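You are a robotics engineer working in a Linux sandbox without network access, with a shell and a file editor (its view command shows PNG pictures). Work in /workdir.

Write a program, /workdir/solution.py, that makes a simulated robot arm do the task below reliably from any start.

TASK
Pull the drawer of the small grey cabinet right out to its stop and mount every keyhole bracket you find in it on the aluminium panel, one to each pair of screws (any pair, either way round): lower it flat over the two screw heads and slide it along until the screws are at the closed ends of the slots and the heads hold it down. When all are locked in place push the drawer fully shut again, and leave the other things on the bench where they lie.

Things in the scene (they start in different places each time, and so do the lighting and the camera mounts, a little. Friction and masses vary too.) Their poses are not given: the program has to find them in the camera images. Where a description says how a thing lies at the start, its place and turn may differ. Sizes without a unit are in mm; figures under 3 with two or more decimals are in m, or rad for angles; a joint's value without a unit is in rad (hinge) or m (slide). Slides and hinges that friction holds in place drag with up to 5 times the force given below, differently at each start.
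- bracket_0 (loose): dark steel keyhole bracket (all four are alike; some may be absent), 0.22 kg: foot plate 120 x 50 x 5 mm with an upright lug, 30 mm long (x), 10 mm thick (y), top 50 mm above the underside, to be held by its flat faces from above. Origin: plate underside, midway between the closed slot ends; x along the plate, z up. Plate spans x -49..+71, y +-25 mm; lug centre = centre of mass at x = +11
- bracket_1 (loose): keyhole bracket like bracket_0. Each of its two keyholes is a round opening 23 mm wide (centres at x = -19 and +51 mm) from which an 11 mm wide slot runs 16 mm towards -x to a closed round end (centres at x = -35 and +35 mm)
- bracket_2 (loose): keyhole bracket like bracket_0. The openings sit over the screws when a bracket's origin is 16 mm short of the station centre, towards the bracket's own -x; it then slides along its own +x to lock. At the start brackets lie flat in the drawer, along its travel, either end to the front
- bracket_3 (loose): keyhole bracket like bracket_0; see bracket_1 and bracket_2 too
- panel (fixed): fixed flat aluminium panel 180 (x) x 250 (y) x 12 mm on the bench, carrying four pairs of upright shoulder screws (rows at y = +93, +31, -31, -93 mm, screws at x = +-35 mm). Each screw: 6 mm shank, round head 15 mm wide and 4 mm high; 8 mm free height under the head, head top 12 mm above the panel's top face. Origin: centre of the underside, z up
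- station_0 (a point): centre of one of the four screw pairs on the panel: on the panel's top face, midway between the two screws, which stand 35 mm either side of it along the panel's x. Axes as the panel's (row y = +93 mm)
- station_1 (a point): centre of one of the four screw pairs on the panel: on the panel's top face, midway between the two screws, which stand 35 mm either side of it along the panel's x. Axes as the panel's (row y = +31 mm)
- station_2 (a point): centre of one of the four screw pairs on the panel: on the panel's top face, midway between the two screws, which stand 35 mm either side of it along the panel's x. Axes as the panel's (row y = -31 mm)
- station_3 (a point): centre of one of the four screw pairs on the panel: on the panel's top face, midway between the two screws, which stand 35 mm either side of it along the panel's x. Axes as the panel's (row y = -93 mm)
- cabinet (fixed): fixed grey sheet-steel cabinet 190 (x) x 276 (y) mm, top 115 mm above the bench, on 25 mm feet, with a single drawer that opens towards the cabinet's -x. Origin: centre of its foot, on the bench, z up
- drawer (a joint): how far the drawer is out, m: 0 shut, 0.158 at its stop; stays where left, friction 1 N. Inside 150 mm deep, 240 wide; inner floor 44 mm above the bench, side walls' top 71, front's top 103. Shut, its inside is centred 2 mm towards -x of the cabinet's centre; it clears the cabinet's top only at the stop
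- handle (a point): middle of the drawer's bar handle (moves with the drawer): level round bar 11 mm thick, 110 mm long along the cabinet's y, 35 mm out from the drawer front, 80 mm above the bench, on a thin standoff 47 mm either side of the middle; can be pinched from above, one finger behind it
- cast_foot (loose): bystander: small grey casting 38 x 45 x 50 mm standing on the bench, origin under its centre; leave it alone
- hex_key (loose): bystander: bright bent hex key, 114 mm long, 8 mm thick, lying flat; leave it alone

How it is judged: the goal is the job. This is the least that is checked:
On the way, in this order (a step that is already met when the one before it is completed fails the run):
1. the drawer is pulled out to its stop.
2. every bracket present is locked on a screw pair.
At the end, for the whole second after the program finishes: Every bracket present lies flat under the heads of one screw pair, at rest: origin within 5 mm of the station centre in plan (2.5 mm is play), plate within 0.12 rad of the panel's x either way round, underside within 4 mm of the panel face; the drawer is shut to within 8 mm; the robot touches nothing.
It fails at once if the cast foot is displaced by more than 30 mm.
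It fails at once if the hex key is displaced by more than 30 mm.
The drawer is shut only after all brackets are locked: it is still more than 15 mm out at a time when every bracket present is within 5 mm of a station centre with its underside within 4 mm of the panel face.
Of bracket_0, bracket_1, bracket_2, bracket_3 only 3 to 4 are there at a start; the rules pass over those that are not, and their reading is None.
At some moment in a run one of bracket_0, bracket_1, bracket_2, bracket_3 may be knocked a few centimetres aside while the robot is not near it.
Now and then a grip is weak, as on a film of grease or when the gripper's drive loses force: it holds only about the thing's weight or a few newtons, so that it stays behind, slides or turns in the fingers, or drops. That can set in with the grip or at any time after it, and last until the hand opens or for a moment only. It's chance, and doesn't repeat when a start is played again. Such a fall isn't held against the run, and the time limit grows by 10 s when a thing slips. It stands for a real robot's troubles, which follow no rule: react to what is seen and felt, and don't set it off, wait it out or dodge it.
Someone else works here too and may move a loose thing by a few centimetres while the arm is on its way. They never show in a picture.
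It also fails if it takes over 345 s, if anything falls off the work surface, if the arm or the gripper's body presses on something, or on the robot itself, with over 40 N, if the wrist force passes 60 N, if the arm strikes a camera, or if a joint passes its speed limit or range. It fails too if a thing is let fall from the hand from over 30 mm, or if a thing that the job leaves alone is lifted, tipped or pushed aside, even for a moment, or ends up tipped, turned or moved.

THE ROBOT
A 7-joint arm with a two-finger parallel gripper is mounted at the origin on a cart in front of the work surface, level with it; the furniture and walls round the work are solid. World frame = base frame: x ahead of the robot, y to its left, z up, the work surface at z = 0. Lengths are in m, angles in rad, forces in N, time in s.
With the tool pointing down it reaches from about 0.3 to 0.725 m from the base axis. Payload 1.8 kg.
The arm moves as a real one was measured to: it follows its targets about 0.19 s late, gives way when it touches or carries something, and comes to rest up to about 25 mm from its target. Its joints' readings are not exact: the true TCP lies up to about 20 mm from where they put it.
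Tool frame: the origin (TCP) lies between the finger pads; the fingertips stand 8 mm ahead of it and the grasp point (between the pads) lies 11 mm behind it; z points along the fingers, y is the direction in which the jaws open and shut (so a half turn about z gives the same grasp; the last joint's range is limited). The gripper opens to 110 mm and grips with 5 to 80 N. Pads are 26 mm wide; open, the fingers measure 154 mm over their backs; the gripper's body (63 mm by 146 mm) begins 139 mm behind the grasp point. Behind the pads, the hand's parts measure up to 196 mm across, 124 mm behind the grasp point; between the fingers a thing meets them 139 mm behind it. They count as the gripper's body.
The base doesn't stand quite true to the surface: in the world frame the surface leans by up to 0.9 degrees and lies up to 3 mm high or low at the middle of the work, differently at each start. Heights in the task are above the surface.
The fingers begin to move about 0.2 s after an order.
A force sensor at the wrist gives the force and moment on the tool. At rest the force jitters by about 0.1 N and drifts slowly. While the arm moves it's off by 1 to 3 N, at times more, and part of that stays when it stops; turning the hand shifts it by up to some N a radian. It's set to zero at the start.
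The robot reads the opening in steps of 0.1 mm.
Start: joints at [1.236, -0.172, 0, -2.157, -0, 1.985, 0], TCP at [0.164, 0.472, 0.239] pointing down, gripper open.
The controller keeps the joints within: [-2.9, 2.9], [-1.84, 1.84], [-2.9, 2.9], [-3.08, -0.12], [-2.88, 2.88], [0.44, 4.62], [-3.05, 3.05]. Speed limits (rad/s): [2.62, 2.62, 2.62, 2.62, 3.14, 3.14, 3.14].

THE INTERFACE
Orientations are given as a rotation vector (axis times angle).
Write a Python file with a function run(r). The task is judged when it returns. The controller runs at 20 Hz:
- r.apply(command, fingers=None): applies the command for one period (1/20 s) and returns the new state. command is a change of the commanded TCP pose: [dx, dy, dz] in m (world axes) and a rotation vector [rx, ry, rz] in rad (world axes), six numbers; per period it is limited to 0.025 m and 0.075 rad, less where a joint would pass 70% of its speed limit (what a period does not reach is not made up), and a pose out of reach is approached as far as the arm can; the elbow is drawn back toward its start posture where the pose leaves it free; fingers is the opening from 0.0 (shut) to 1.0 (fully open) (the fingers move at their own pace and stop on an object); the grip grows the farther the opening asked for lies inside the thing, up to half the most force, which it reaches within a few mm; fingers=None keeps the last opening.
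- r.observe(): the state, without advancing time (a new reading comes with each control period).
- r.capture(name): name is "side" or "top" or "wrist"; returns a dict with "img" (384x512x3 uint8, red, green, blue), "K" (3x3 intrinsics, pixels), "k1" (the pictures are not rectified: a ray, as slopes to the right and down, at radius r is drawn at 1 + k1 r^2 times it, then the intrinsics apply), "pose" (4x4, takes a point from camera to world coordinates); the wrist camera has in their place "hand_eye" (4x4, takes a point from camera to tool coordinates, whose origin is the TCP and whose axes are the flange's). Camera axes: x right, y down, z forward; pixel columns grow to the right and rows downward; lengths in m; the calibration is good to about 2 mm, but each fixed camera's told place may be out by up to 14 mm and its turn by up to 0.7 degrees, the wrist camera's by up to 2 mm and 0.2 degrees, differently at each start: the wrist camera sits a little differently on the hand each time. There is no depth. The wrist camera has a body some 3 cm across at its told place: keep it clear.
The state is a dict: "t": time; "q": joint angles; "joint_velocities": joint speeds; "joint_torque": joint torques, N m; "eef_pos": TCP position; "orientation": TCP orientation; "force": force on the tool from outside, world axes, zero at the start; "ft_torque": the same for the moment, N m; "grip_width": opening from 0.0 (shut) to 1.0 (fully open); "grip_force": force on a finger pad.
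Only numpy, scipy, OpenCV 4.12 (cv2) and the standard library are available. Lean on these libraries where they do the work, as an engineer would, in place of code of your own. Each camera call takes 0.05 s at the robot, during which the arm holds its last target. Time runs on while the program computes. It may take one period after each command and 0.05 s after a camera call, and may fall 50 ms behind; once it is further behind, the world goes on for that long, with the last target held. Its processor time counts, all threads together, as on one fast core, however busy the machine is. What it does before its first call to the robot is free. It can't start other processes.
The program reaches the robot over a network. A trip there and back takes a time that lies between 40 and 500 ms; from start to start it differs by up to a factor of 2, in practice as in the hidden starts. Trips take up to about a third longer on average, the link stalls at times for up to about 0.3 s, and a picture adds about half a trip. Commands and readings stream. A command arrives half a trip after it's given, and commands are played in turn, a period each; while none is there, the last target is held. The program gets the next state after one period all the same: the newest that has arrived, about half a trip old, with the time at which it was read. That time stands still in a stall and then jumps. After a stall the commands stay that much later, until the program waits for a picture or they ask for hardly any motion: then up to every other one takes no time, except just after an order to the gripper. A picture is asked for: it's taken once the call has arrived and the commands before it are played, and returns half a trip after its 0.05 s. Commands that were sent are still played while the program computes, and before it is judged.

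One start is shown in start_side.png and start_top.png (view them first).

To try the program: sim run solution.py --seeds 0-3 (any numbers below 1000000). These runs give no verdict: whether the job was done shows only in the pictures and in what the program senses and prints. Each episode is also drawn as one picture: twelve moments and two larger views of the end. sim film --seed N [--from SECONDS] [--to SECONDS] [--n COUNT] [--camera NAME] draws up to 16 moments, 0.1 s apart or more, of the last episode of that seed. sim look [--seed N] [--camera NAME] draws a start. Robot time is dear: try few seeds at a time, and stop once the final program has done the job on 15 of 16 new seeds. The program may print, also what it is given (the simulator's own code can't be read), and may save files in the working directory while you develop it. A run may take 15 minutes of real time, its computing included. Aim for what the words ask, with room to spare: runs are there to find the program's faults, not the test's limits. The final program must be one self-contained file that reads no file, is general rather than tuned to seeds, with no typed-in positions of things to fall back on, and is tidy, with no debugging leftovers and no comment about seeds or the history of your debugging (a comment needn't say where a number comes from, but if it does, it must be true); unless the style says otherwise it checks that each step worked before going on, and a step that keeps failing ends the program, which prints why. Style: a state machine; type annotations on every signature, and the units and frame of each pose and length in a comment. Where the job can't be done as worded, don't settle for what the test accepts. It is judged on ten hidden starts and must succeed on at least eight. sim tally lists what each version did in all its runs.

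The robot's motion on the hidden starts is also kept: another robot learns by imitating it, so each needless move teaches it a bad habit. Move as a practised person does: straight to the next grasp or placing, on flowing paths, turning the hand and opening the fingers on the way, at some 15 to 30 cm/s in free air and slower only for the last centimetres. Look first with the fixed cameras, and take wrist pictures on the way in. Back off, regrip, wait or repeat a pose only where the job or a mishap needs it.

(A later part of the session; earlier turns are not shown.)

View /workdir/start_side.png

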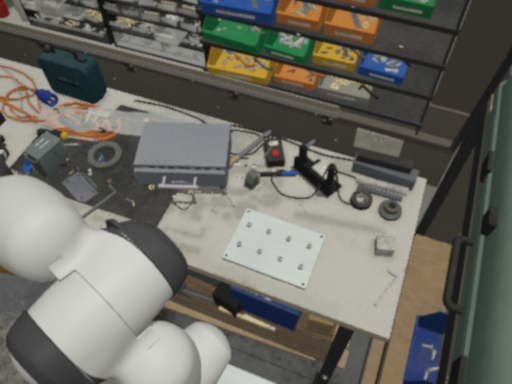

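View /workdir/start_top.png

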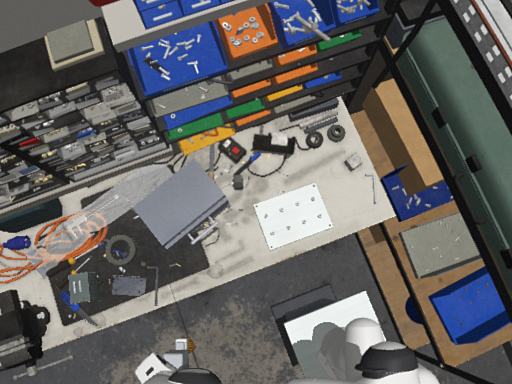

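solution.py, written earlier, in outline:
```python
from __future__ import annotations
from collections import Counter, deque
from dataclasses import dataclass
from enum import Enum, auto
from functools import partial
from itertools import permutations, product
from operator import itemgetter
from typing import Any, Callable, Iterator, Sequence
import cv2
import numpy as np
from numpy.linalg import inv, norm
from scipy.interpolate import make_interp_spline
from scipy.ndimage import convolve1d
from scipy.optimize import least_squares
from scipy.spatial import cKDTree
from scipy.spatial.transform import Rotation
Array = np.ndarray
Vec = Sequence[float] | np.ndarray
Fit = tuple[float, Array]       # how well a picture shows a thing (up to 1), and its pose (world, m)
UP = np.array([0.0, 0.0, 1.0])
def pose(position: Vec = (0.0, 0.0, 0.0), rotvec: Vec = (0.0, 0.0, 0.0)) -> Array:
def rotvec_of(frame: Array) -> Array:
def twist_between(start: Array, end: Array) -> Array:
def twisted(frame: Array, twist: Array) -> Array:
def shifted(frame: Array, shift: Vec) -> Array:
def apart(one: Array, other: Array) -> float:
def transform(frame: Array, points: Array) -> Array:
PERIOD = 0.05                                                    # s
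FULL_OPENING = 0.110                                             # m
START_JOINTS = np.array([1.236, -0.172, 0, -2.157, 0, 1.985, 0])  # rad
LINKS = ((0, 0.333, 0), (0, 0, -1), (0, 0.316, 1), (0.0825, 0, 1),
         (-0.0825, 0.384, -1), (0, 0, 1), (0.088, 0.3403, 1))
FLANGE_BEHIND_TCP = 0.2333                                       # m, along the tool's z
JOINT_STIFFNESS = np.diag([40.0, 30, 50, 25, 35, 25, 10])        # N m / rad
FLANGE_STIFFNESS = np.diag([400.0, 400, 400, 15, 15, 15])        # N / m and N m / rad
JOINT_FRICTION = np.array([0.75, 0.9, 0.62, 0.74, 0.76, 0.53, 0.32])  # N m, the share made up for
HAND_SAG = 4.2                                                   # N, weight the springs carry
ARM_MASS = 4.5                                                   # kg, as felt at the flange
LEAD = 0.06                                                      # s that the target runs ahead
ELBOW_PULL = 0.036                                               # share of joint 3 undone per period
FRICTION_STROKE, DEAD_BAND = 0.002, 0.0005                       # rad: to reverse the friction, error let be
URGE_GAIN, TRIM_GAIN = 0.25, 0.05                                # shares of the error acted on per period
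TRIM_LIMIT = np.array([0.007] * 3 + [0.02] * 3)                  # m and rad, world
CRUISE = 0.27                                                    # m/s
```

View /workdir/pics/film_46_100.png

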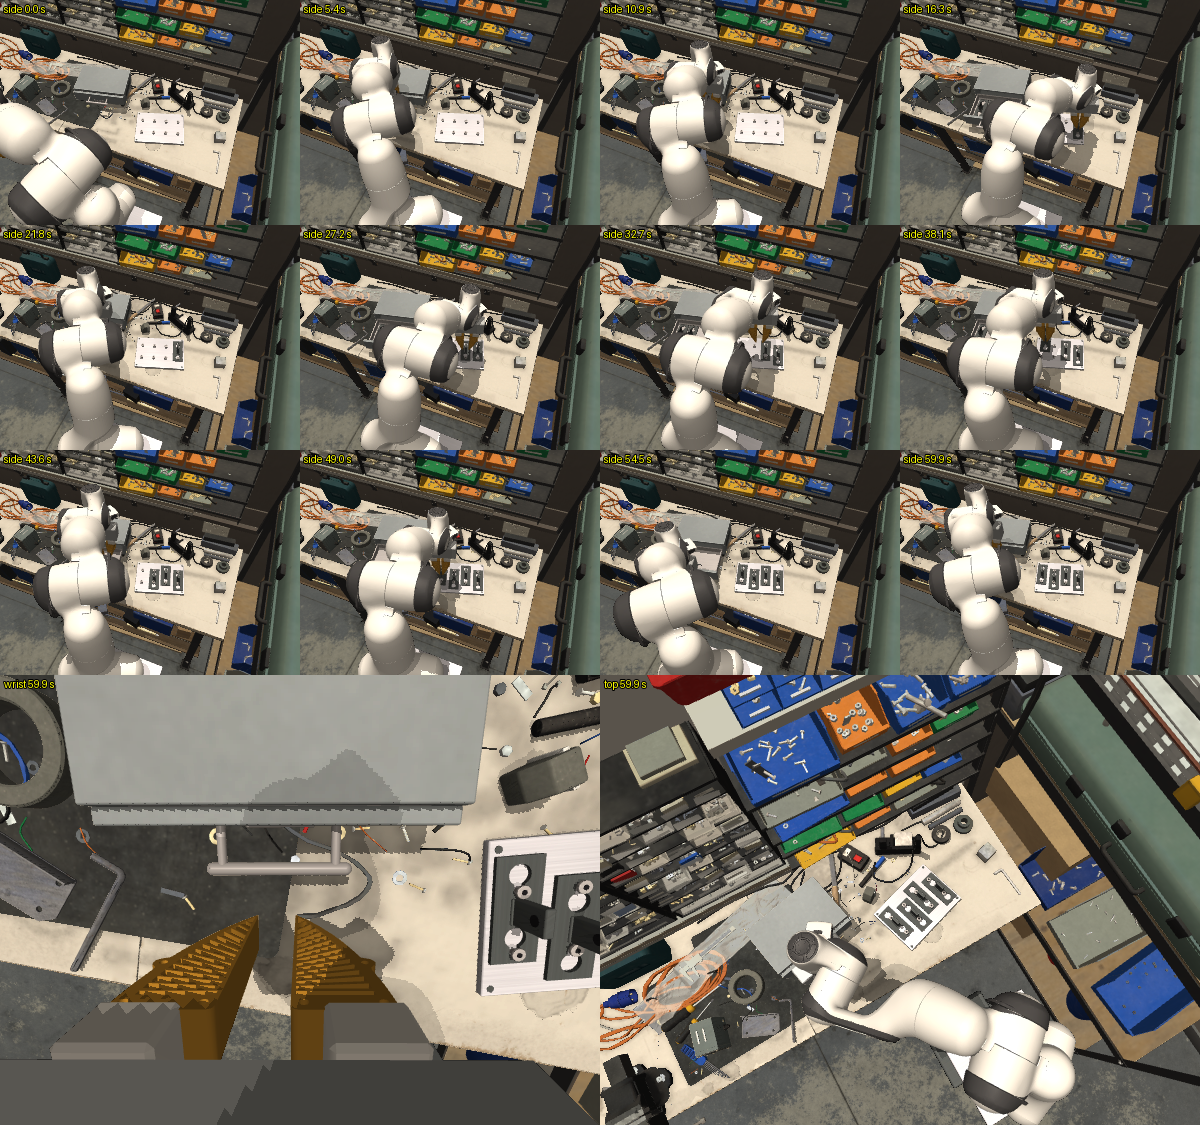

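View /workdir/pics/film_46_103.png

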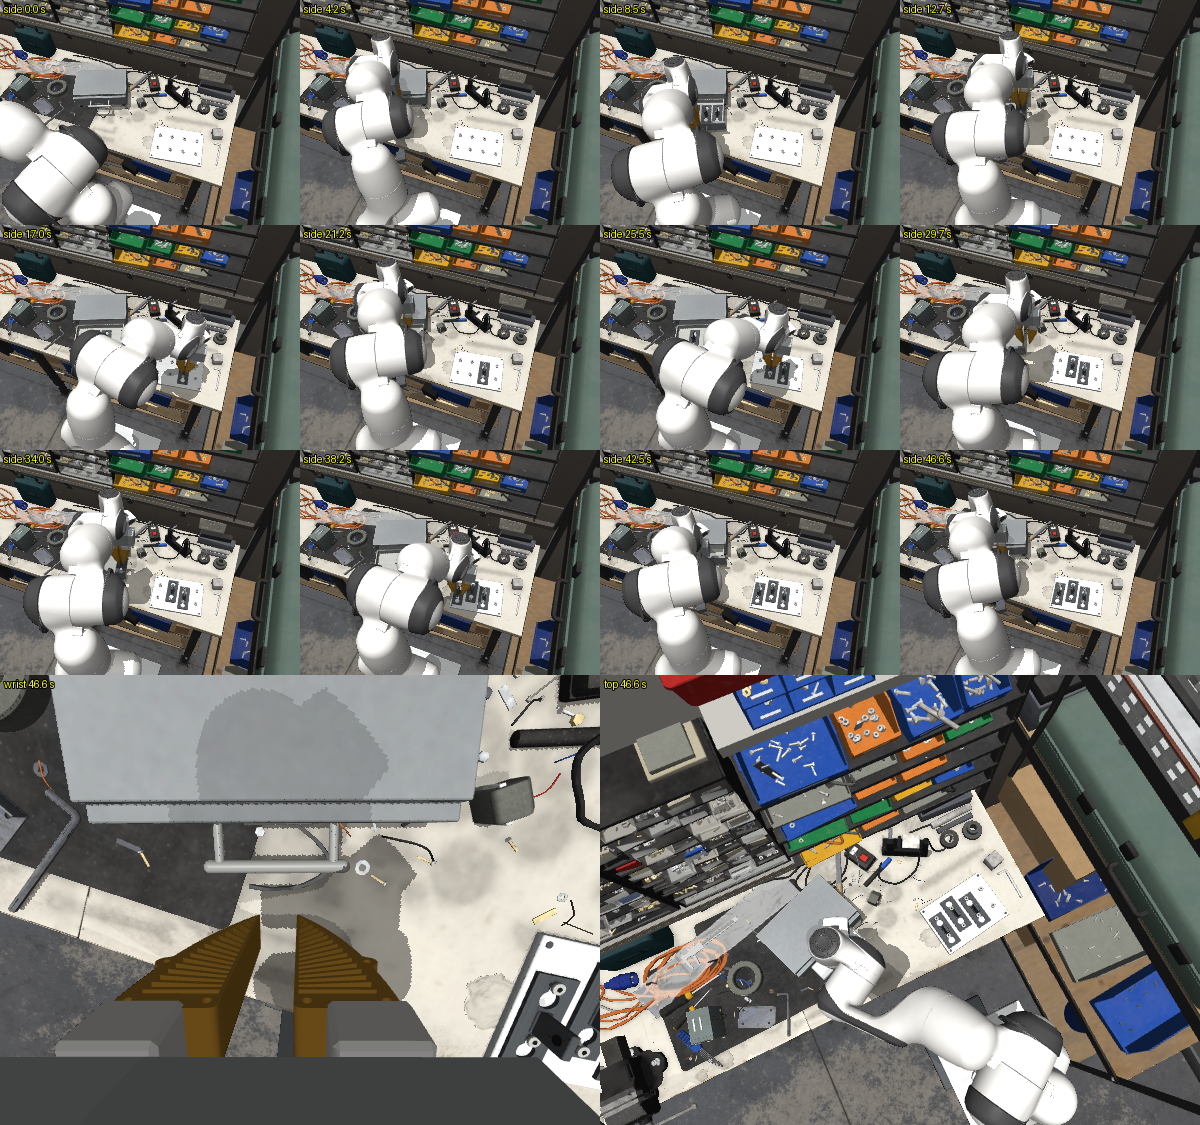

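```bash
cd /workdir && sim film --seed 103 --from 37 --to 41 --n 4 --camera top; sim run solution.py --seeds 104-107
```

```text
picture: /workdir/pics/part_1_103.png
seed 104: ran (64.06 s, 0.42 s of it while the program computed)
  peaks (forces smoothed over 0.04 s; joint_speed as a share of its limit): {'wrist_N': 13.2, 'joint_speed': 0.36}; upsets: ['bracket_0 knocked at 29.1 s']
  printed:
    5.9 s: the fingers do not get round the handle
    done: 4 brackets locked, drawer shut
seed 105: ran (7.97 s, 0.33 s of it while the program computed)
  peaks (forces smoothed over 0.04 s; joint_speed as a share of its limit): {'wrist_N': 8.55, 'joint_speed': 0.46}
  printed:
    4.4 s: the wrist camera does not show the cabinet
    4.9 s: the wrist camera does not show the cabinet
    5.5 s: the wrist camera does not show the cabinet
    6.1 s: the wrist camera does not show the cabinet
    gave up: the wrist camera does not show the cabinet
seed 106: ran (45.99 s, 0.47 s of it while the program computed)
  peaks (forces smoothed over 0.04 s; joint_speed as a share of its limit): {'wrist_N': 14.3, 'joint_speed': 0.39}
  printed:
    done: 3 brackets locked, drawer shut
seed 107: ran (63.25 s, 0.56 s of it while the program computed)
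  peaks (forces smoothed over 0.04 s; joint_speed as a share of its limit): {'wrist_N': 14.1, 'joint_speed': 0.36}; upsets: ['bracket_1 knocked at 51.4 s']
  printed:
    54.3 s: a bracket has come out of its lock
    done: 4 brackets locked, drawer shut
seed 104 drawn, picture: /workdir/pics/film_50_104.png
seed 105 drawn, picture: /workdir/pics/film_50_105.png
seed 106 drawn, picture: /workdir/pics/film_50_106.png
seed 107 drawn, picture: /workdir/pics/film_50_107.png
4 run
```

View /workdir/pics/film_50_105.png

```bash
cd /workdir && sim film --seed 104 --from 3 --to 9 --n 12 --camera wrist; cat grab.py; ls data keep
```

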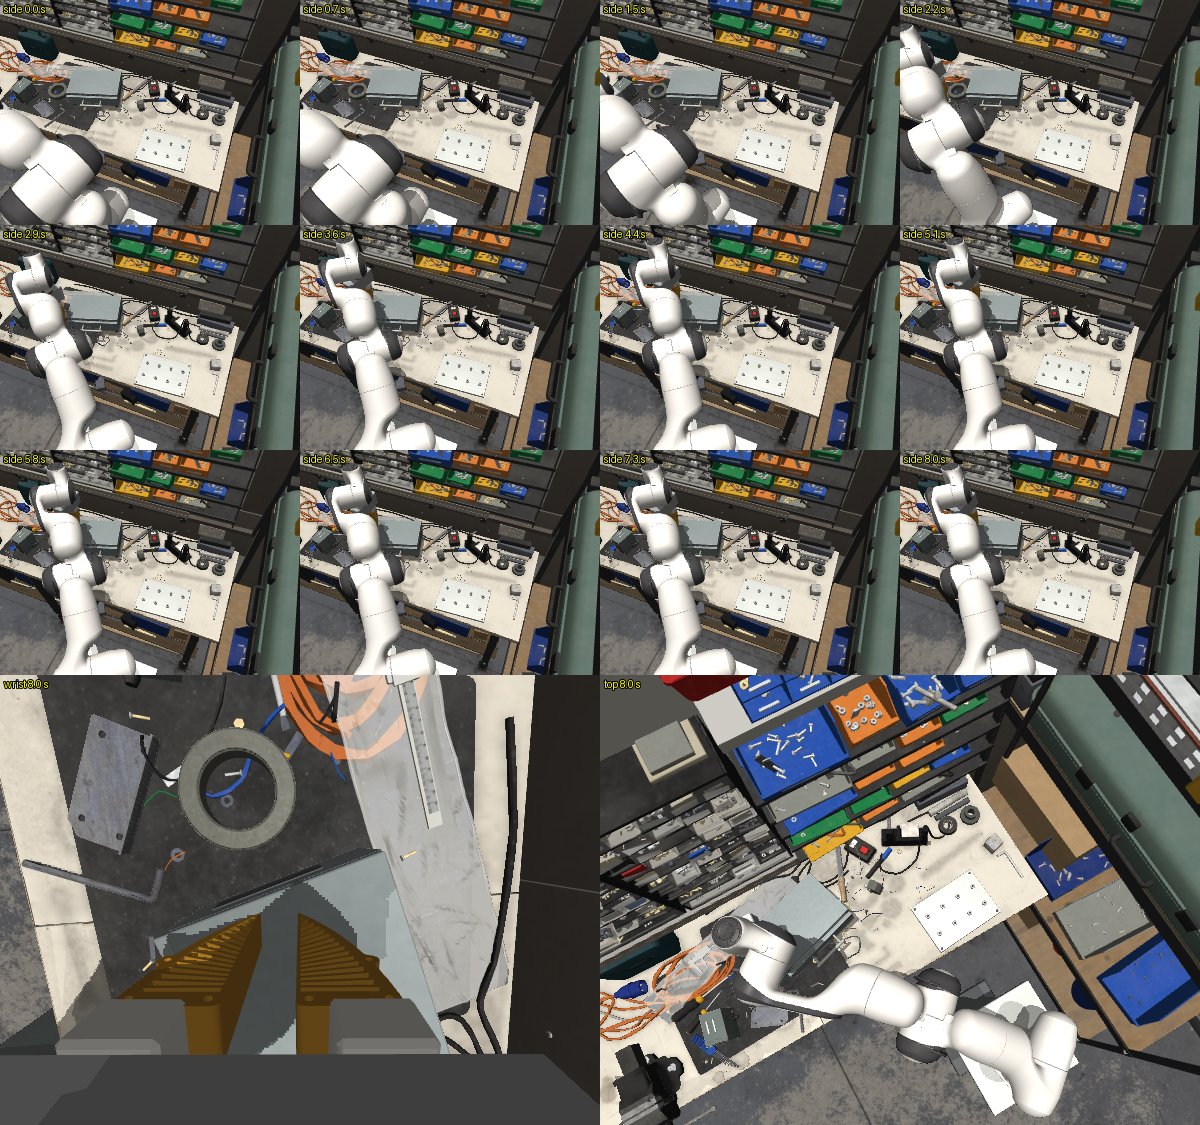

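```text
picture: /workdir/pics/part_2_104.png
import numpy as np, pickle, time, os
def run(r):
    s=r.observe()
    d={'s':s}
    for n in ('side','top','wrist'):
        d[n]=r.capture(n)
    i=len([f for f in os.listdir('data') if f.startswith('start')])
    name='data/start_%d.pkl'%int(abs(d['top']['pose'][0,3])*1e7%1e6)
    pickle.dump(d,open(name,'wb'))
    print(name)
data:
ex1.pkl
ex2.pkl
run_120507.pkl
run_130348.pkl
run_143640.pkl
run_164679.pkl
run_166551.pkl
run_193175.pkl
run_254823.pkl
run_280197.pkl
run_29946.pkl
run_362615.pkl
run_377601.pkl
run_437206.pkl
run_443288.pkl
run_451425.pkl
run_84354.pkl
run_939449.pkl
run_961967.pkl
run_966313.pkl
start_130348.pkl
start_143640.pkl
start_164679.pkl
start_166551.pkl
start_254823.pkl
start_280197.pkl
start_362615.pkl
start_377601.pkl
start_437206.pkl
start_451425.pkl
start_84354.pkl
start_961967.pkl

keep:
a164679.pkl
a280197.pkl
a437206.pkl
a84354.pkl
b164679.pkl
b437206.pkl
b84354.pkl
c143640.pkl
c254823.pkl
c362615.pkl
c84354.pkl
d254823.pkl
e120507.pkl
e254823.pkl
e29946.pkl
solution_before_tidy.py
```

View /workdir/pics/part_2_104.png

View /workdir/pics/part_1_103.png

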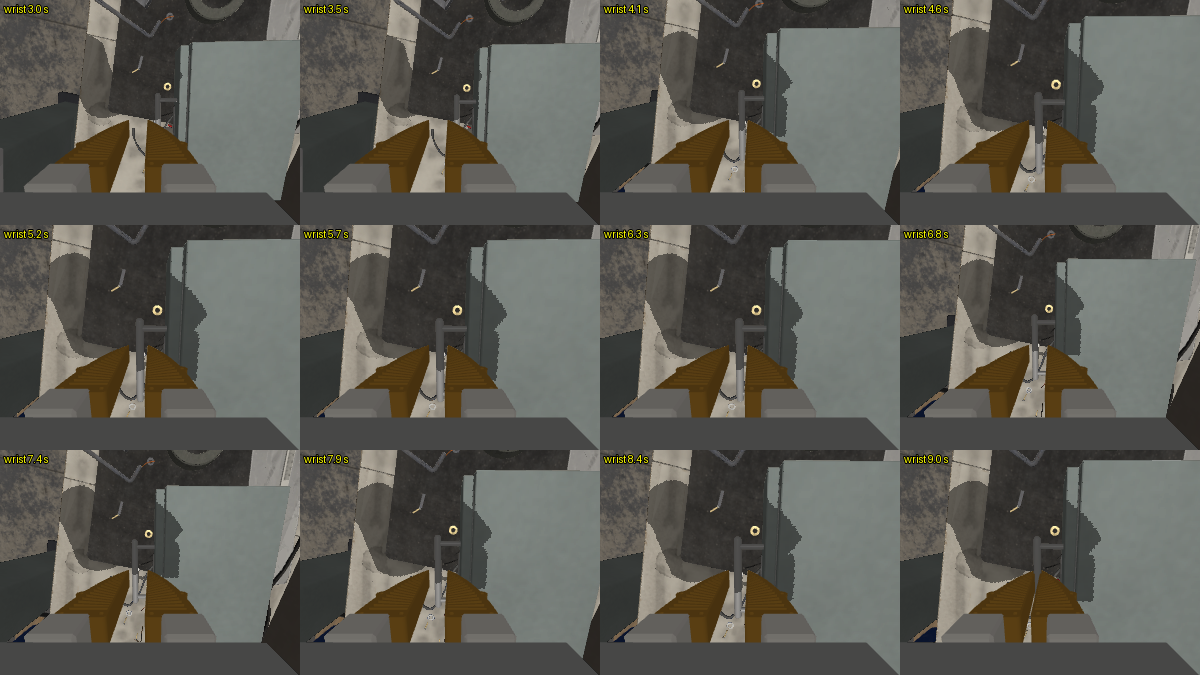

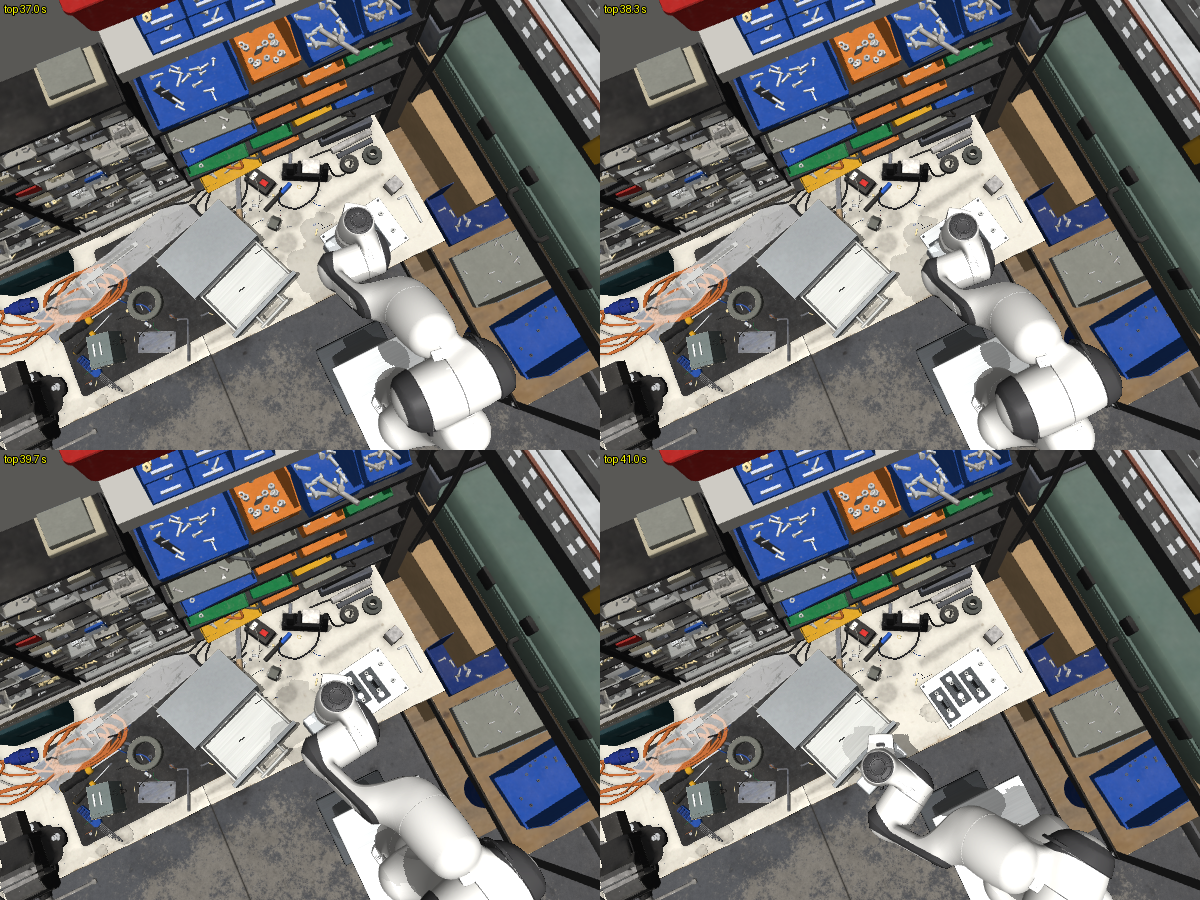

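```bash
cd /workdir && (cat dev.py; cat <<'EOF'

def _stop(self): raise GiveUp('short run')
Job.pull=_stop
EOF
) > short.py && sim run short.py --seeds 104 && sim run grab.py --seeds 100-107 | grep -v "peaks\|drawn\|printed" | paste - - && sim run grab.py --seeds 20-39 | grep -v "peaks\|drawn\|printed" | paste - -
```

```text
seed 104: ran (6.91 s, 0.36 s of it while the program computed)
  peaks (forces smoothed over 0.04 s; joint_speed as a share of its limit): {'wrist_N': 4.98, 'joint_speed': 0.29}
  printed:
    GAVE UP short run cab moved [32.  -2.8  3.8  7.   1.8 14.2]
    data/run_147075.pkl
seed 104 drawn, picture: /workdir/pics/film_51_104.png
1 run
seed 100: ran (1.93 s)	    data/start_126728.pkl
seed 101: ran (1.89 s)	    data/start_866226.pkl
seed 102: ran (1.97 s)	    data/start_398350.pkl
seed 103: ran (1.99 s)	    data/start_52085.pkl
seed 104: ran (2.02 s)	    data/start_147075.pkl
seed 105: ran (1.9 s)	    data/start_320588.pkl
seed 106: ran (1.92 s)	    data/start_827846.pkl
seed 107: ran (1.88 s)	    data/start_124379.pkl
8 run	
seed 20: ran (1.89 s)	    data/start_251644.pkl
seed 21: ran (2.07 s)	    data/start_501943.pkl
seed 22: ran (1.87 s)	    data/start_376378.pkl
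seed 23: ran (2.01 s)	    data/start_60339.pkl
seed 24: ran (1.92 s)	    data/start_128304.pkl
seed 25: ran (2.03 s)	    data/start_277779.pkl
seed 26: ran (2.04 s)	    data/start_67858.pkl
seed 27: ran (1.98 s)	    data/start_90780.pkl
seed 28: ran (2.04 s)	    data/start_869886.pkl
seed 29: ran (1.96 s)	    data/start_340512.pkl
seed 30: ran (2.14 s)	    data/start_771335.pkl
seed 31: ran (1.89 s)	    data/start_843566.pkl
seed 32: ran (1.9 s)	    data/start_159987.pkl
seed 33: ran (2.15 s)	    data/start_492374.pkl
seed 34: ran (1.92 s)	    data/start_299289.pkl
seed 35: ran (1.92 s)	    data/start_295680.pkl
seed 36: ran (1.87 s)	    data/start_173085.pkl
seed 37: ran (1.92 s)	    data/start_444428.pkl
seed 38: ran (1.89 s)	    data/start_25156.pkl
seed 39: ran (1.98 s)	    data/start_39996.pkl
20 run
```

```bash
cd /workdir && cat > sv.py <<'EOF'
import pickle,glob,time,sys
from solution import *
import solution as S
cv2.setNumThreads(1)
np.set_printoptions(precision=3,suppress=True,linewidth=200)
def starts():
    D={}
    for f in sorted(glob.glob('data/start_*.pkl')):
        d=pickle.load(open(f,'rb')); D[f.split('_')[1][:-4]]=[d['top'],d['side']]
    for f in sorted(glob.glob('data/run_*.pkl')):
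        k=f.split('_')[1][:-4]
        if k not in D:
            l,p=pickle.load(open(f,'rb')); D[k]=p[:2]
    return D
if __name__=='__main__':
  for k,sh in starts().items():
    v=[View(s,s['pose']) for s in sh]
    t=time.process_time(); a,c=spot_cabinet(v); t1=time.process_time(); b,p=spot_panel(v); t2=time.process_time()
    print('%7s'%k,'%.2f'%a,c[0][:2,3],c[1][:2,3],'%.2f'%rotvec_of(c[0])[2],'| %.2f'%b,p[0][:2,3],p[1][:2,3],'%.2f'%rotvec_of(p[0])[2],'%.2f %.2f'%(t1-t,t2-t1))
EOF
python3 sv.py; python3 - <<'EOF'
import pickle,numpy as np
np.set_printoptions(precision=1,suppress=True,linewidth=200)
l,p=pickle.load(open('/workdir/data/run_147075.pkl','rb'))
for s in l[-45:]:
    print('%.2f'%s['t'],s['ref'][:3,3]*1e3,(s['eef_pos']-s['ref'][:3,3])*1e3,s['trim'][:3]*1e3,s['drag'],s['force'])
EOF
```

```text
 124379 0.45 [0.66  0.355] [0.663 0.377] 0.33 | 0.58 [ 0.521 -0.124] [ 0.518 -0.108] 0.38 0.18 0.15
 126728 0.47 [0.662 0.358] [0.664 0.374] 0.23 | 0.57 [ 0.552 -0.021] [ 0.543 -0.003] 0.28 0.18 0.14
 128304 0.48 [0.644 0.389] [0.657 0.361] 0.28 | 0.56 [0.478 0.013] [ 0.489 -0.017] -0.17 0.18 0.15
 130348 0.59 [0.646 0.35 ] [0.646 0.35 ] 0.33 | 0.54 [ 0.543 -0.069] [ 0.544 -0.062] -0.17 0.18 0.15
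 143640 0.49 [0.652 0.394] [0.648 0.377] 0.33 | 0.58 [ 0.523 -0.111] [ 0.519 -0.122] -0.02 0.18 0.15
 147075 0.52 [0.656 0.387] [0.662 0.384] 0.23 | 0.58 [ 0.484 -0.118] [ 0.48  -0.125] -0.02 0.18 0.15
 159987 0.60 [0.646 0.4  ] [0.654 0.392] 0.28 | 0.55 [ 0.484 -0.032] [ 0.485 -0.044] 0.13 0.18 0.15
 164679 0.50 [0.669 0.396] [0.666 0.41 ] 0.23 | 0.59 [ 0.557 -0.009] [0.547 0.001] 0.23 0.18 0.14
 166551 0.58 [0.661 0.363] [0.672 0.381] 0.23 | 0.53 [ 0.596 -0.09 ] [ 0.594 -0.078] -0.22 0.17 0.15
 173085 0.57 [0.646 0.363] [0.65 0.37] 0.28 | 0.57 [ 0.519 -0.046] [ 0.521 -0.038] 0.28 0.18 0.14
  25156 0.55 [0.671 0.369] [0.668 0.363] 0.33 | 0.55 [ 0.534 -0.117] [ 0.527 -0.125] 0.03 0.18 0.14
 251644 0.55 [0.643 0.359] [0.651 0.367] 0.33 | 0.50 [ 0.506 -0.101] [ 0.518 -0.089] 0.33 0.17 0.14
 254823 0.46 [0.689 0.364] [0.663 0.377] 0.33 | 0.58 [ 0.582 -0.041] [ 0.554 -0.028] 0.28 0.17 0.15
 277779 0.49 [0.637 0.34 ] [0.655 0.35 ] 0.28 | 0.37 [ 0.521 -0.057] [ 0.526 -0.048] 0.23 0.17 0.14
 280197 0.55 [0.657 0.361] [0.685 0.374] 0.28 | 0.56 [ 0.498 -0.025] [ 0.506 -0.01 ] -0.07 0.17 0.14
 295680 0.51 [0.652 0.394] [0.638 0.389] 0.33 | 0.55 [ 0.535 -0.076] [ 0.519 -0.074] 0.08 0.17 0.14
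 299289 0.54 [0.64  0.384] [0.638 0.389] 0.33 | 0.59 [0.549 0.019] [0.546 0.03 ] 0.28 0.17 0.13
 320588 0.45 [0.677 0.419] [0.671 0.386] 0.28 | 0.58 [ 0.478 -0.05 ] [ 0.466 -0.086] 0.08 0.16 0.13
 340512 0.52 [0.642 0.378] [0.632 0.375] 0.28 | 0.54 [ 0.476 -0.118] [ 0.468 -0.114] -0.02 0.17 0.13
 362615 0.59 [0.678 0.357] [0.683 0.378] 0.23 | 0.56 [ 0.517 -0.126] [ 0.518 -0.113] 0.23 0.16 0.13
 376378 0.58 [0.651 0.351] [0.654 0.358] 0.33 | 0.53 [ 0.522 -0.132] [ 0.517 -0.126] 0.23 0.16 0.13
 377601 0.50 [0.673 0.361] [0.651 0.365] 0.28 | 0.58 [ 0.527 -0.062] [ 0.506 -0.057] 0.13 0.17 0.14
 398350 0.57 [0.669 0.391] [0.643 0.357] 0.28 | 0.55 [ 0.492 -0.122] [ 0.467 -0.152] 0.08 0.17 0.14
  39996 0.48 [0.659 0.372] [0.672 0.365] 0.28 | 0.57 [ 0.58  -0.069] [ 0.58  -0.069] -0.12 0.17 0.13
 437206 0.52 [0.664 0.374] [0.675 0.371] 0.23 | 0.56 [ 0.531 -0.024] [ 0.534 -0.028] -0.17 0.16 0.14
 444428 0.50 [0.673 0.388] [0.673 0.388] 0.38 | 0.62 [ 0.51  -0.031] [ 0.505 -0.034] -0.22 0.17 0.13
 451425 0.48 [0.646 0.415] [0.648 0.383] 0.38 | 0.54 [ 0.54  -0.026] [ 0.547 -0.057] -0.02 0.17 0.14
 492374 0.54 [0.658 0.378] [0.654 0.372] 0.23 | 0.50 [ 0.542 -0.072] [ 0.531 -0.073] 0.08 0.17 0.14
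 501943 0.50 [0.999 0.614] [0.999 0.614] -0.07 | 0.54 [ 0.574 -0.094] [ 0.536 -0.107] -0.17 0.16 0.14
  52085 0.57 [0.659 0.382] [0.644 0.381] 0.38 | 0.61 [ 0.489 -0.102] [ 0.471 -0.116] 0.13 0.16 0.14
  60339 0.49 [0.67 0.37] [0.652 0.381] 0.23 | 0.44 [ 0.498 -0.106] [ 0.487 -0.097] -0.12 0.17 0.13
  67858 0.53 [0.641 0.364] [0.659 0.359] 0.33 | 0.55 [ 0.575 -0.087] [ 0.59  -0.093] -0.17 0.17 0.14
 771335 0.52 [0.627 0.359] [0.654 0.373] 0.33 | 0.51 [0.475 0.037] [0.492 0.046] -0.17 0.18 0.14
 827846 0.40 [0.68  0.337] [0.678 0.341] 0.28 | 0.38 [ 0.596 -0.067] [ 0.601 -0.06 ] -0.12 0.17 0.14
  84354 0.53 [0.671 0.386] [0.678 0.403] 0.23 | 0.59 [ 0.57 -0.1 ] [ 0.57  -0.097] -0.22 0.16 0.13
 843566 0.50 [0.692 0.35 ] [0.663 0.342] 0.28 | 0.59 [ 0.492 -0.092] [ 0.462 -0.106] -0.17 0.17 0.13
 866226 0.49 [0.675 0.359] [0.675 0.359] 0.33 | 0.58 [ 0.469 -0.059] [ 0.465 -0.067] -0.02 0.17 0.13
 869886 0.55 [0.674 0.417] [0.669 0.396] 0.23 | 0.59 [ 0.541 -0.012] [ 0.533 -0.023] 0.33 0.17 0.13
  90780 0.51 [0.674 0.356] [0.668 0.359] 0.28 | 0.51 [ 0.518 -0.006] [ 0.498 -0.004] -0.12 0.17 0.14
 961967 0.55 [0.628 0.376] [0.657 0.383] 0.23 | 0.49 [ 0.476 -0.022] [ 0.504 -0.019] -0.17 0.17 0.14
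 120507 0.52 [0.665 0.396] [0.661 0.39 ] 0.18 | 0.56 [ 0.513 -0.014] [ 0.501 -0.021] -0.02 0.17 0.13
 193175 0.53 [0.657 0.361] [0.671 0.35 ] 0.28 | 0.55 [ 0.456 -0.063] [ 0.463 -0.082] 0.13 0.17 0.14
  29946 0.48 [0.652 0.36 ] [0.676 0.367] 0.28 | 0.56 [ 0.486 -0.1  ] [ 0.505 -0.095] 0.28 0.16 0.13
 443288 0.48 [0.689 0.4  ] [0.67  0.391] 0.23 | 0.53 [0.509 0.001] [ 0.483 -0.009] -0.22 0.17 0.13
 939449 0.45 [0.645 0.411] [0.645 0.411] 0.23 | 0.58 [ 0.57  -0.094] [ 0.566 -0.093] -0.17 0.17 0.14
 966313 0.53 [0.666 0.379] [0.667 0.363] 0.38 | 0.52 [ 0.498 -0.084] [ 0.5   -0.099] 0.18 0.16 0.13
2.62 [522.6 355.8 155.8] [-40.4   6.8  13.1] [0.5 1.1 1.7] [-1.  1.  1.  1.  1. -1. -1.] [1.  0.  0.5]
2.66 [524.7 355.1 155.3] [-34.    4.9  11.4] [0.5 1.2 1.7] [-1.   1.   1.   1.   0.9 -1.  -1. ] [ 2.8 -0.7 -0.6]
2.71 [525.7 354.8 155.1] [-26.1   2.6   9.2] [0.5 1.2 1.6] [-1.   1.   1.   1.   0.4 -1.  -1. ] [ 0.2  0.9 -0.5]
2.76 [526.1 354.7 155. ] [-18.9   0.6   7. ] [0.5 1.2 1.6] [-1.   1.   1.   1.  -0.1 -1.  -1. ] [-0.1 -0.2 -0.2]
2.82 [526.2 354.7 155. ] [-11.9  -1.2   4.8] [0.5 1.2 1.6] [-1.   1.   1.   1.  -0.6 -1.  -0.6] [1.6 0.4 0.9]
2.87 [526.2 354.7 155. ] [-7.2 -2.1  3.2] [0.5 1.2 1.6] [-1.   1.   1.   1.  -1.  -1.  -0.2] [ 0.7  0.7 -0.4]
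2.91 [526.2 354.7 155. ] [-4.3 -2.4  2.2] [0.5 1.3 1.6] [-1.   1.   1.   1.  -1.  -1.   0.2] [ 0.9  1.1 -0.9]
2.97 [526.2 354.7 155. ] [-1.6 -2.3  1.2] [0.5 1.3 1.6] [-1.   1.   1.   1.  -1.  -1.   0.6] [ 0.3  0.6 -0.4]
3.02 [526.2 354.7 155. ] [-0.3 -1.9  0.7] [0.5 1.4 1.6] [-1.   1.   1.   1.  -1.  -1.   0.9] [ 0.1  1.  -0.7]
3.32 [526.3 354.6 154.9] [0.3 1.1 1.9] [0.5 1.4 1.5] [-1.   1.   1.   1.  -1.  -0.9  1. ] [-0.2  1.4  0.3]
3.37 [526.7 354.6 154.4] [-0.2  1.3  2.5] [0.5 1.3 1.4] [-1.   1.   1.   1.  -1.  -0.5  0.8] [-0.2  1.2  0.1]
3.42 [527.9 354.4 153.3] [-1.3  1.5  3.6] [0.5 1.2 1.3] [-1.   1.   1.   1.  -1.  -0.   0.3] [-0.1  1.   0.1]
3.47 [530.1 354.  151.3] [-3.4  1.8  5.7] [0.5 1.2 1.2] [-1.   1.   1.   1.  -0.8  0.5 -0.2] [-0.   1.   0.1]
3.52 [533.3 353.5 148.2] [-6.6  2.2  8.8] [0.4 1.1 1.1] [-1.   1.   1.   1.  -0.3  1.  -0.7] [ 0.   1.4 -0.1]
3.57 [537.5 352.8 144.2] [-10.6   2.6  12.5] [0.4 1.1 1. ] [-1.   1.   1.   1.   0.2  1.  -1. ] [ 0.2  1.2 -0.1]
3.62 [542.3 352.  139.5] [-15.1   2.7  16.5] [0.4 1.  0.9] [-1.   1.   1.   1.   0.7  1.  -1. ] [-0.1  0.9  0.5]
3.67 [547.1 351.1 134.5] [-19.3   2.6  20.3] [0.3 1.  0.9] [-1.  1.  1.  1.  1.  1. -1.] [-0.2  1.4  0.5]
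3.72 [551.4 350.4 129.6] [-22.1   2.4  23.4] [0.3 1.1 0.8] [-1.  1.  1.  1.  1.  1. -1.] [0.2 1.3 0.4]
3.77 [554.7 349.9 124.9] [-22.7   2.   25.5] [0.3 1.1 0.8] [-1.  1.  1.  1.  1.  1. -1.] [-0.5  1.4  0.7]
3.81 [556.9 349.5 120.5] [-22.1   1.4  27.3] [0.3 1.1 0.8] [-1.  1.  1.  1.  1.  1. -1.] [0.3 1.7 0.7]
3.87 [558.2 349.4 116.2] [-19.    0.3  27.2] [0.3 1.2 0.8] [-1.  1.  1.  1.  1.  1. -1.] [0.7 1.  2.3]
3.92 [558.7 349.3 112.1] [-15.9  -0.3  27.1] [0.3 1.2 0.8] [-1.   1.   1.   0.5  1.   1.  -1. ] [-0.4  0.8 -0.1]
3.97 [558.8 349.3 108.1] [-12.5  -0.9  26.4] [0.3 1.2 0.8] [-1.   1.   1.   0.   0.9  1.  -0.9] [ 1.2  0.5 -0.1]
4.02 [558.8 349.3 104.1] [-9.3 -1.4 25.5] [0.3 1.2 0.8] [-1.   1.   1.  -0.5  0.7  1.  -0.7] [ 0.1  0.5 -1.4]
4.07 [558.8 349.3 100.1] [-6.6 -1.9 24.4] [0.3 1.3 0.8] [-1.   1.   1.  -1.   0.5  1.  -0.4] [ 0.8  1.8 -0.9]
4.12 [558.8 349.4  96.1] [-4.4 -2.1 23.3] [0.2 1.3 0.7] [-1.   1.   1.  -1.   0.3  1.  -0.2] [ 0.2  2.3 -1. ]
4.17 [558.8 349.4  92.1] [-2.9 -2.3 22.2] [0.2 1.3 0.7] [-1.   1.   1.  -1.   0.1  1.   0.1] [-1.   1.7  0.1]
4.22 [558.8 349.4  88.4] [-1.9 -2.3 21.2] [0.2 1.4 0.7] [-1.   1.   1.  -1.  -0.1  1.   0.4] [-1.1  0.9  0.1]
4.27 [558.8 349.5  85.1] [-1.1 -2.1 20.1] [0.2 1.4 0.7] [-1.   1.   1.  -1.  -0.4  1.   0.7] [-0.9  0.4 -0.2]
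4.32 [558.8 349.5  82.5] [-0.6 -1.7 18.6] [0.2 1.4 0.7] [-1.   1.   1.  -1.  -0.7  1.   0.9] [-0.9  1.9 -0.7]
4.37 [558.8 349.5  80.6] [-0.3 -1.2 16.6] [0.2 1.4 0.7] [-1.  1.  1. -1. -1.  1.  1.] [-0.3  0.7 -0.5]
4.42 [558.8 349.5  79.5] [-0.1 -0.8 14. ] [0.2 1.5 0.7] [-1.  1.  1. -1. -1.  1.  1.] [ 0.1  0.2 -0.9]
4.47 [558.8 349.5  79. ] [ 0.  -0.5 11.3] [0.2 1.5 0.7] [-1.  1.  1. -1. -1.  1.  1.] [ 0.5  0.3 -0.3]
4.52 [558.8 349.5  78.8] [ 0.1 -0.1  8.5] [0.2 1.5 0.7] [-1.  1.  1. -1. -1.  1.  1.] [-0.6  1.  -0.6]
4.56 [558.8 349.5  78.8] [ 0.  -0.   6.6] [0.2 1.5 0.7] [-1.   0.9  1.  -1.  -1.   1.   1. ] [-2.2  1.1  2. ]
4.62 [558.8 349.5  78.8] [-0.8 -0.1  4.7] [0.2 1.5 0.7] [-1.   0.9  1.  -1.  -1.   1.   1. ] [-1.   0.9  0.7]
4.67 [558.8 349.5  78.8] [-1.3  0.   3.8] [0.2 1.5 0.7] [-1.   0.8  1.  -1.  -1.   1.   1. ] [-1.1  1.5  0.8]
4.72 [558.8 349.5  78.8] [-1.7  0.1  3.3] [0.2 1.5 0.7] [-1.   0.8  1.  -1.  -1.   1.   1. ] [-1.2  1.1  0.4]
4.77 [558.8 349.5  78.8] [-1.8  0.2  3.1] [0.3 1.5 0.7] [-1.   0.7  1.  -1.  -1.   1.   1. ] [-1.2  0.9  1.1]
4.82 [558.8 349.5  78.8] [-1.9  0.2  2.9] [0.4 1.5 0.7] [-1.   0.7  1.  -1.  -1.   1.   1. ] [-1.   1.   1.1]
4.86 [558.8 349.5  78.8] [-1.9  0.2  2.9] [0.5 1.4 0.7] [-1.   0.7  1.  -1.  -1.   1.   1. ] [-0.9  0.8  1.1]
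4.92 [558.8 349.5  78.8] [-1.9  0.2  2.8] [0.6 1.4 0.7] [-1.   0.8  1.  -1.  -1.   1.   1. ] [-1.3  0.9  1.4]
4.97 [558.8 349.5  78.8] [-1.9  0.2  2.7] [0.7 1.4 0.6] [-1.  1.  1. -1. -1.  1.  1.] [-0.2  1.1  0.1]
5.01 [558.8 349.5  78.8] [-1.5  0.3  2.7] [0.8 1.4 0.4] [-1.  1.  1. -1. -1.  1.  1.] [-0.3  0.9 -0. ]
5.07 [558.8 349.5  78.8] [-0.9  0.4  2.6] [0.8 1.4 0.3] [-1.  1.  1. -1. -1.  1.  1.] [-0.8  0.4  3.8]
```

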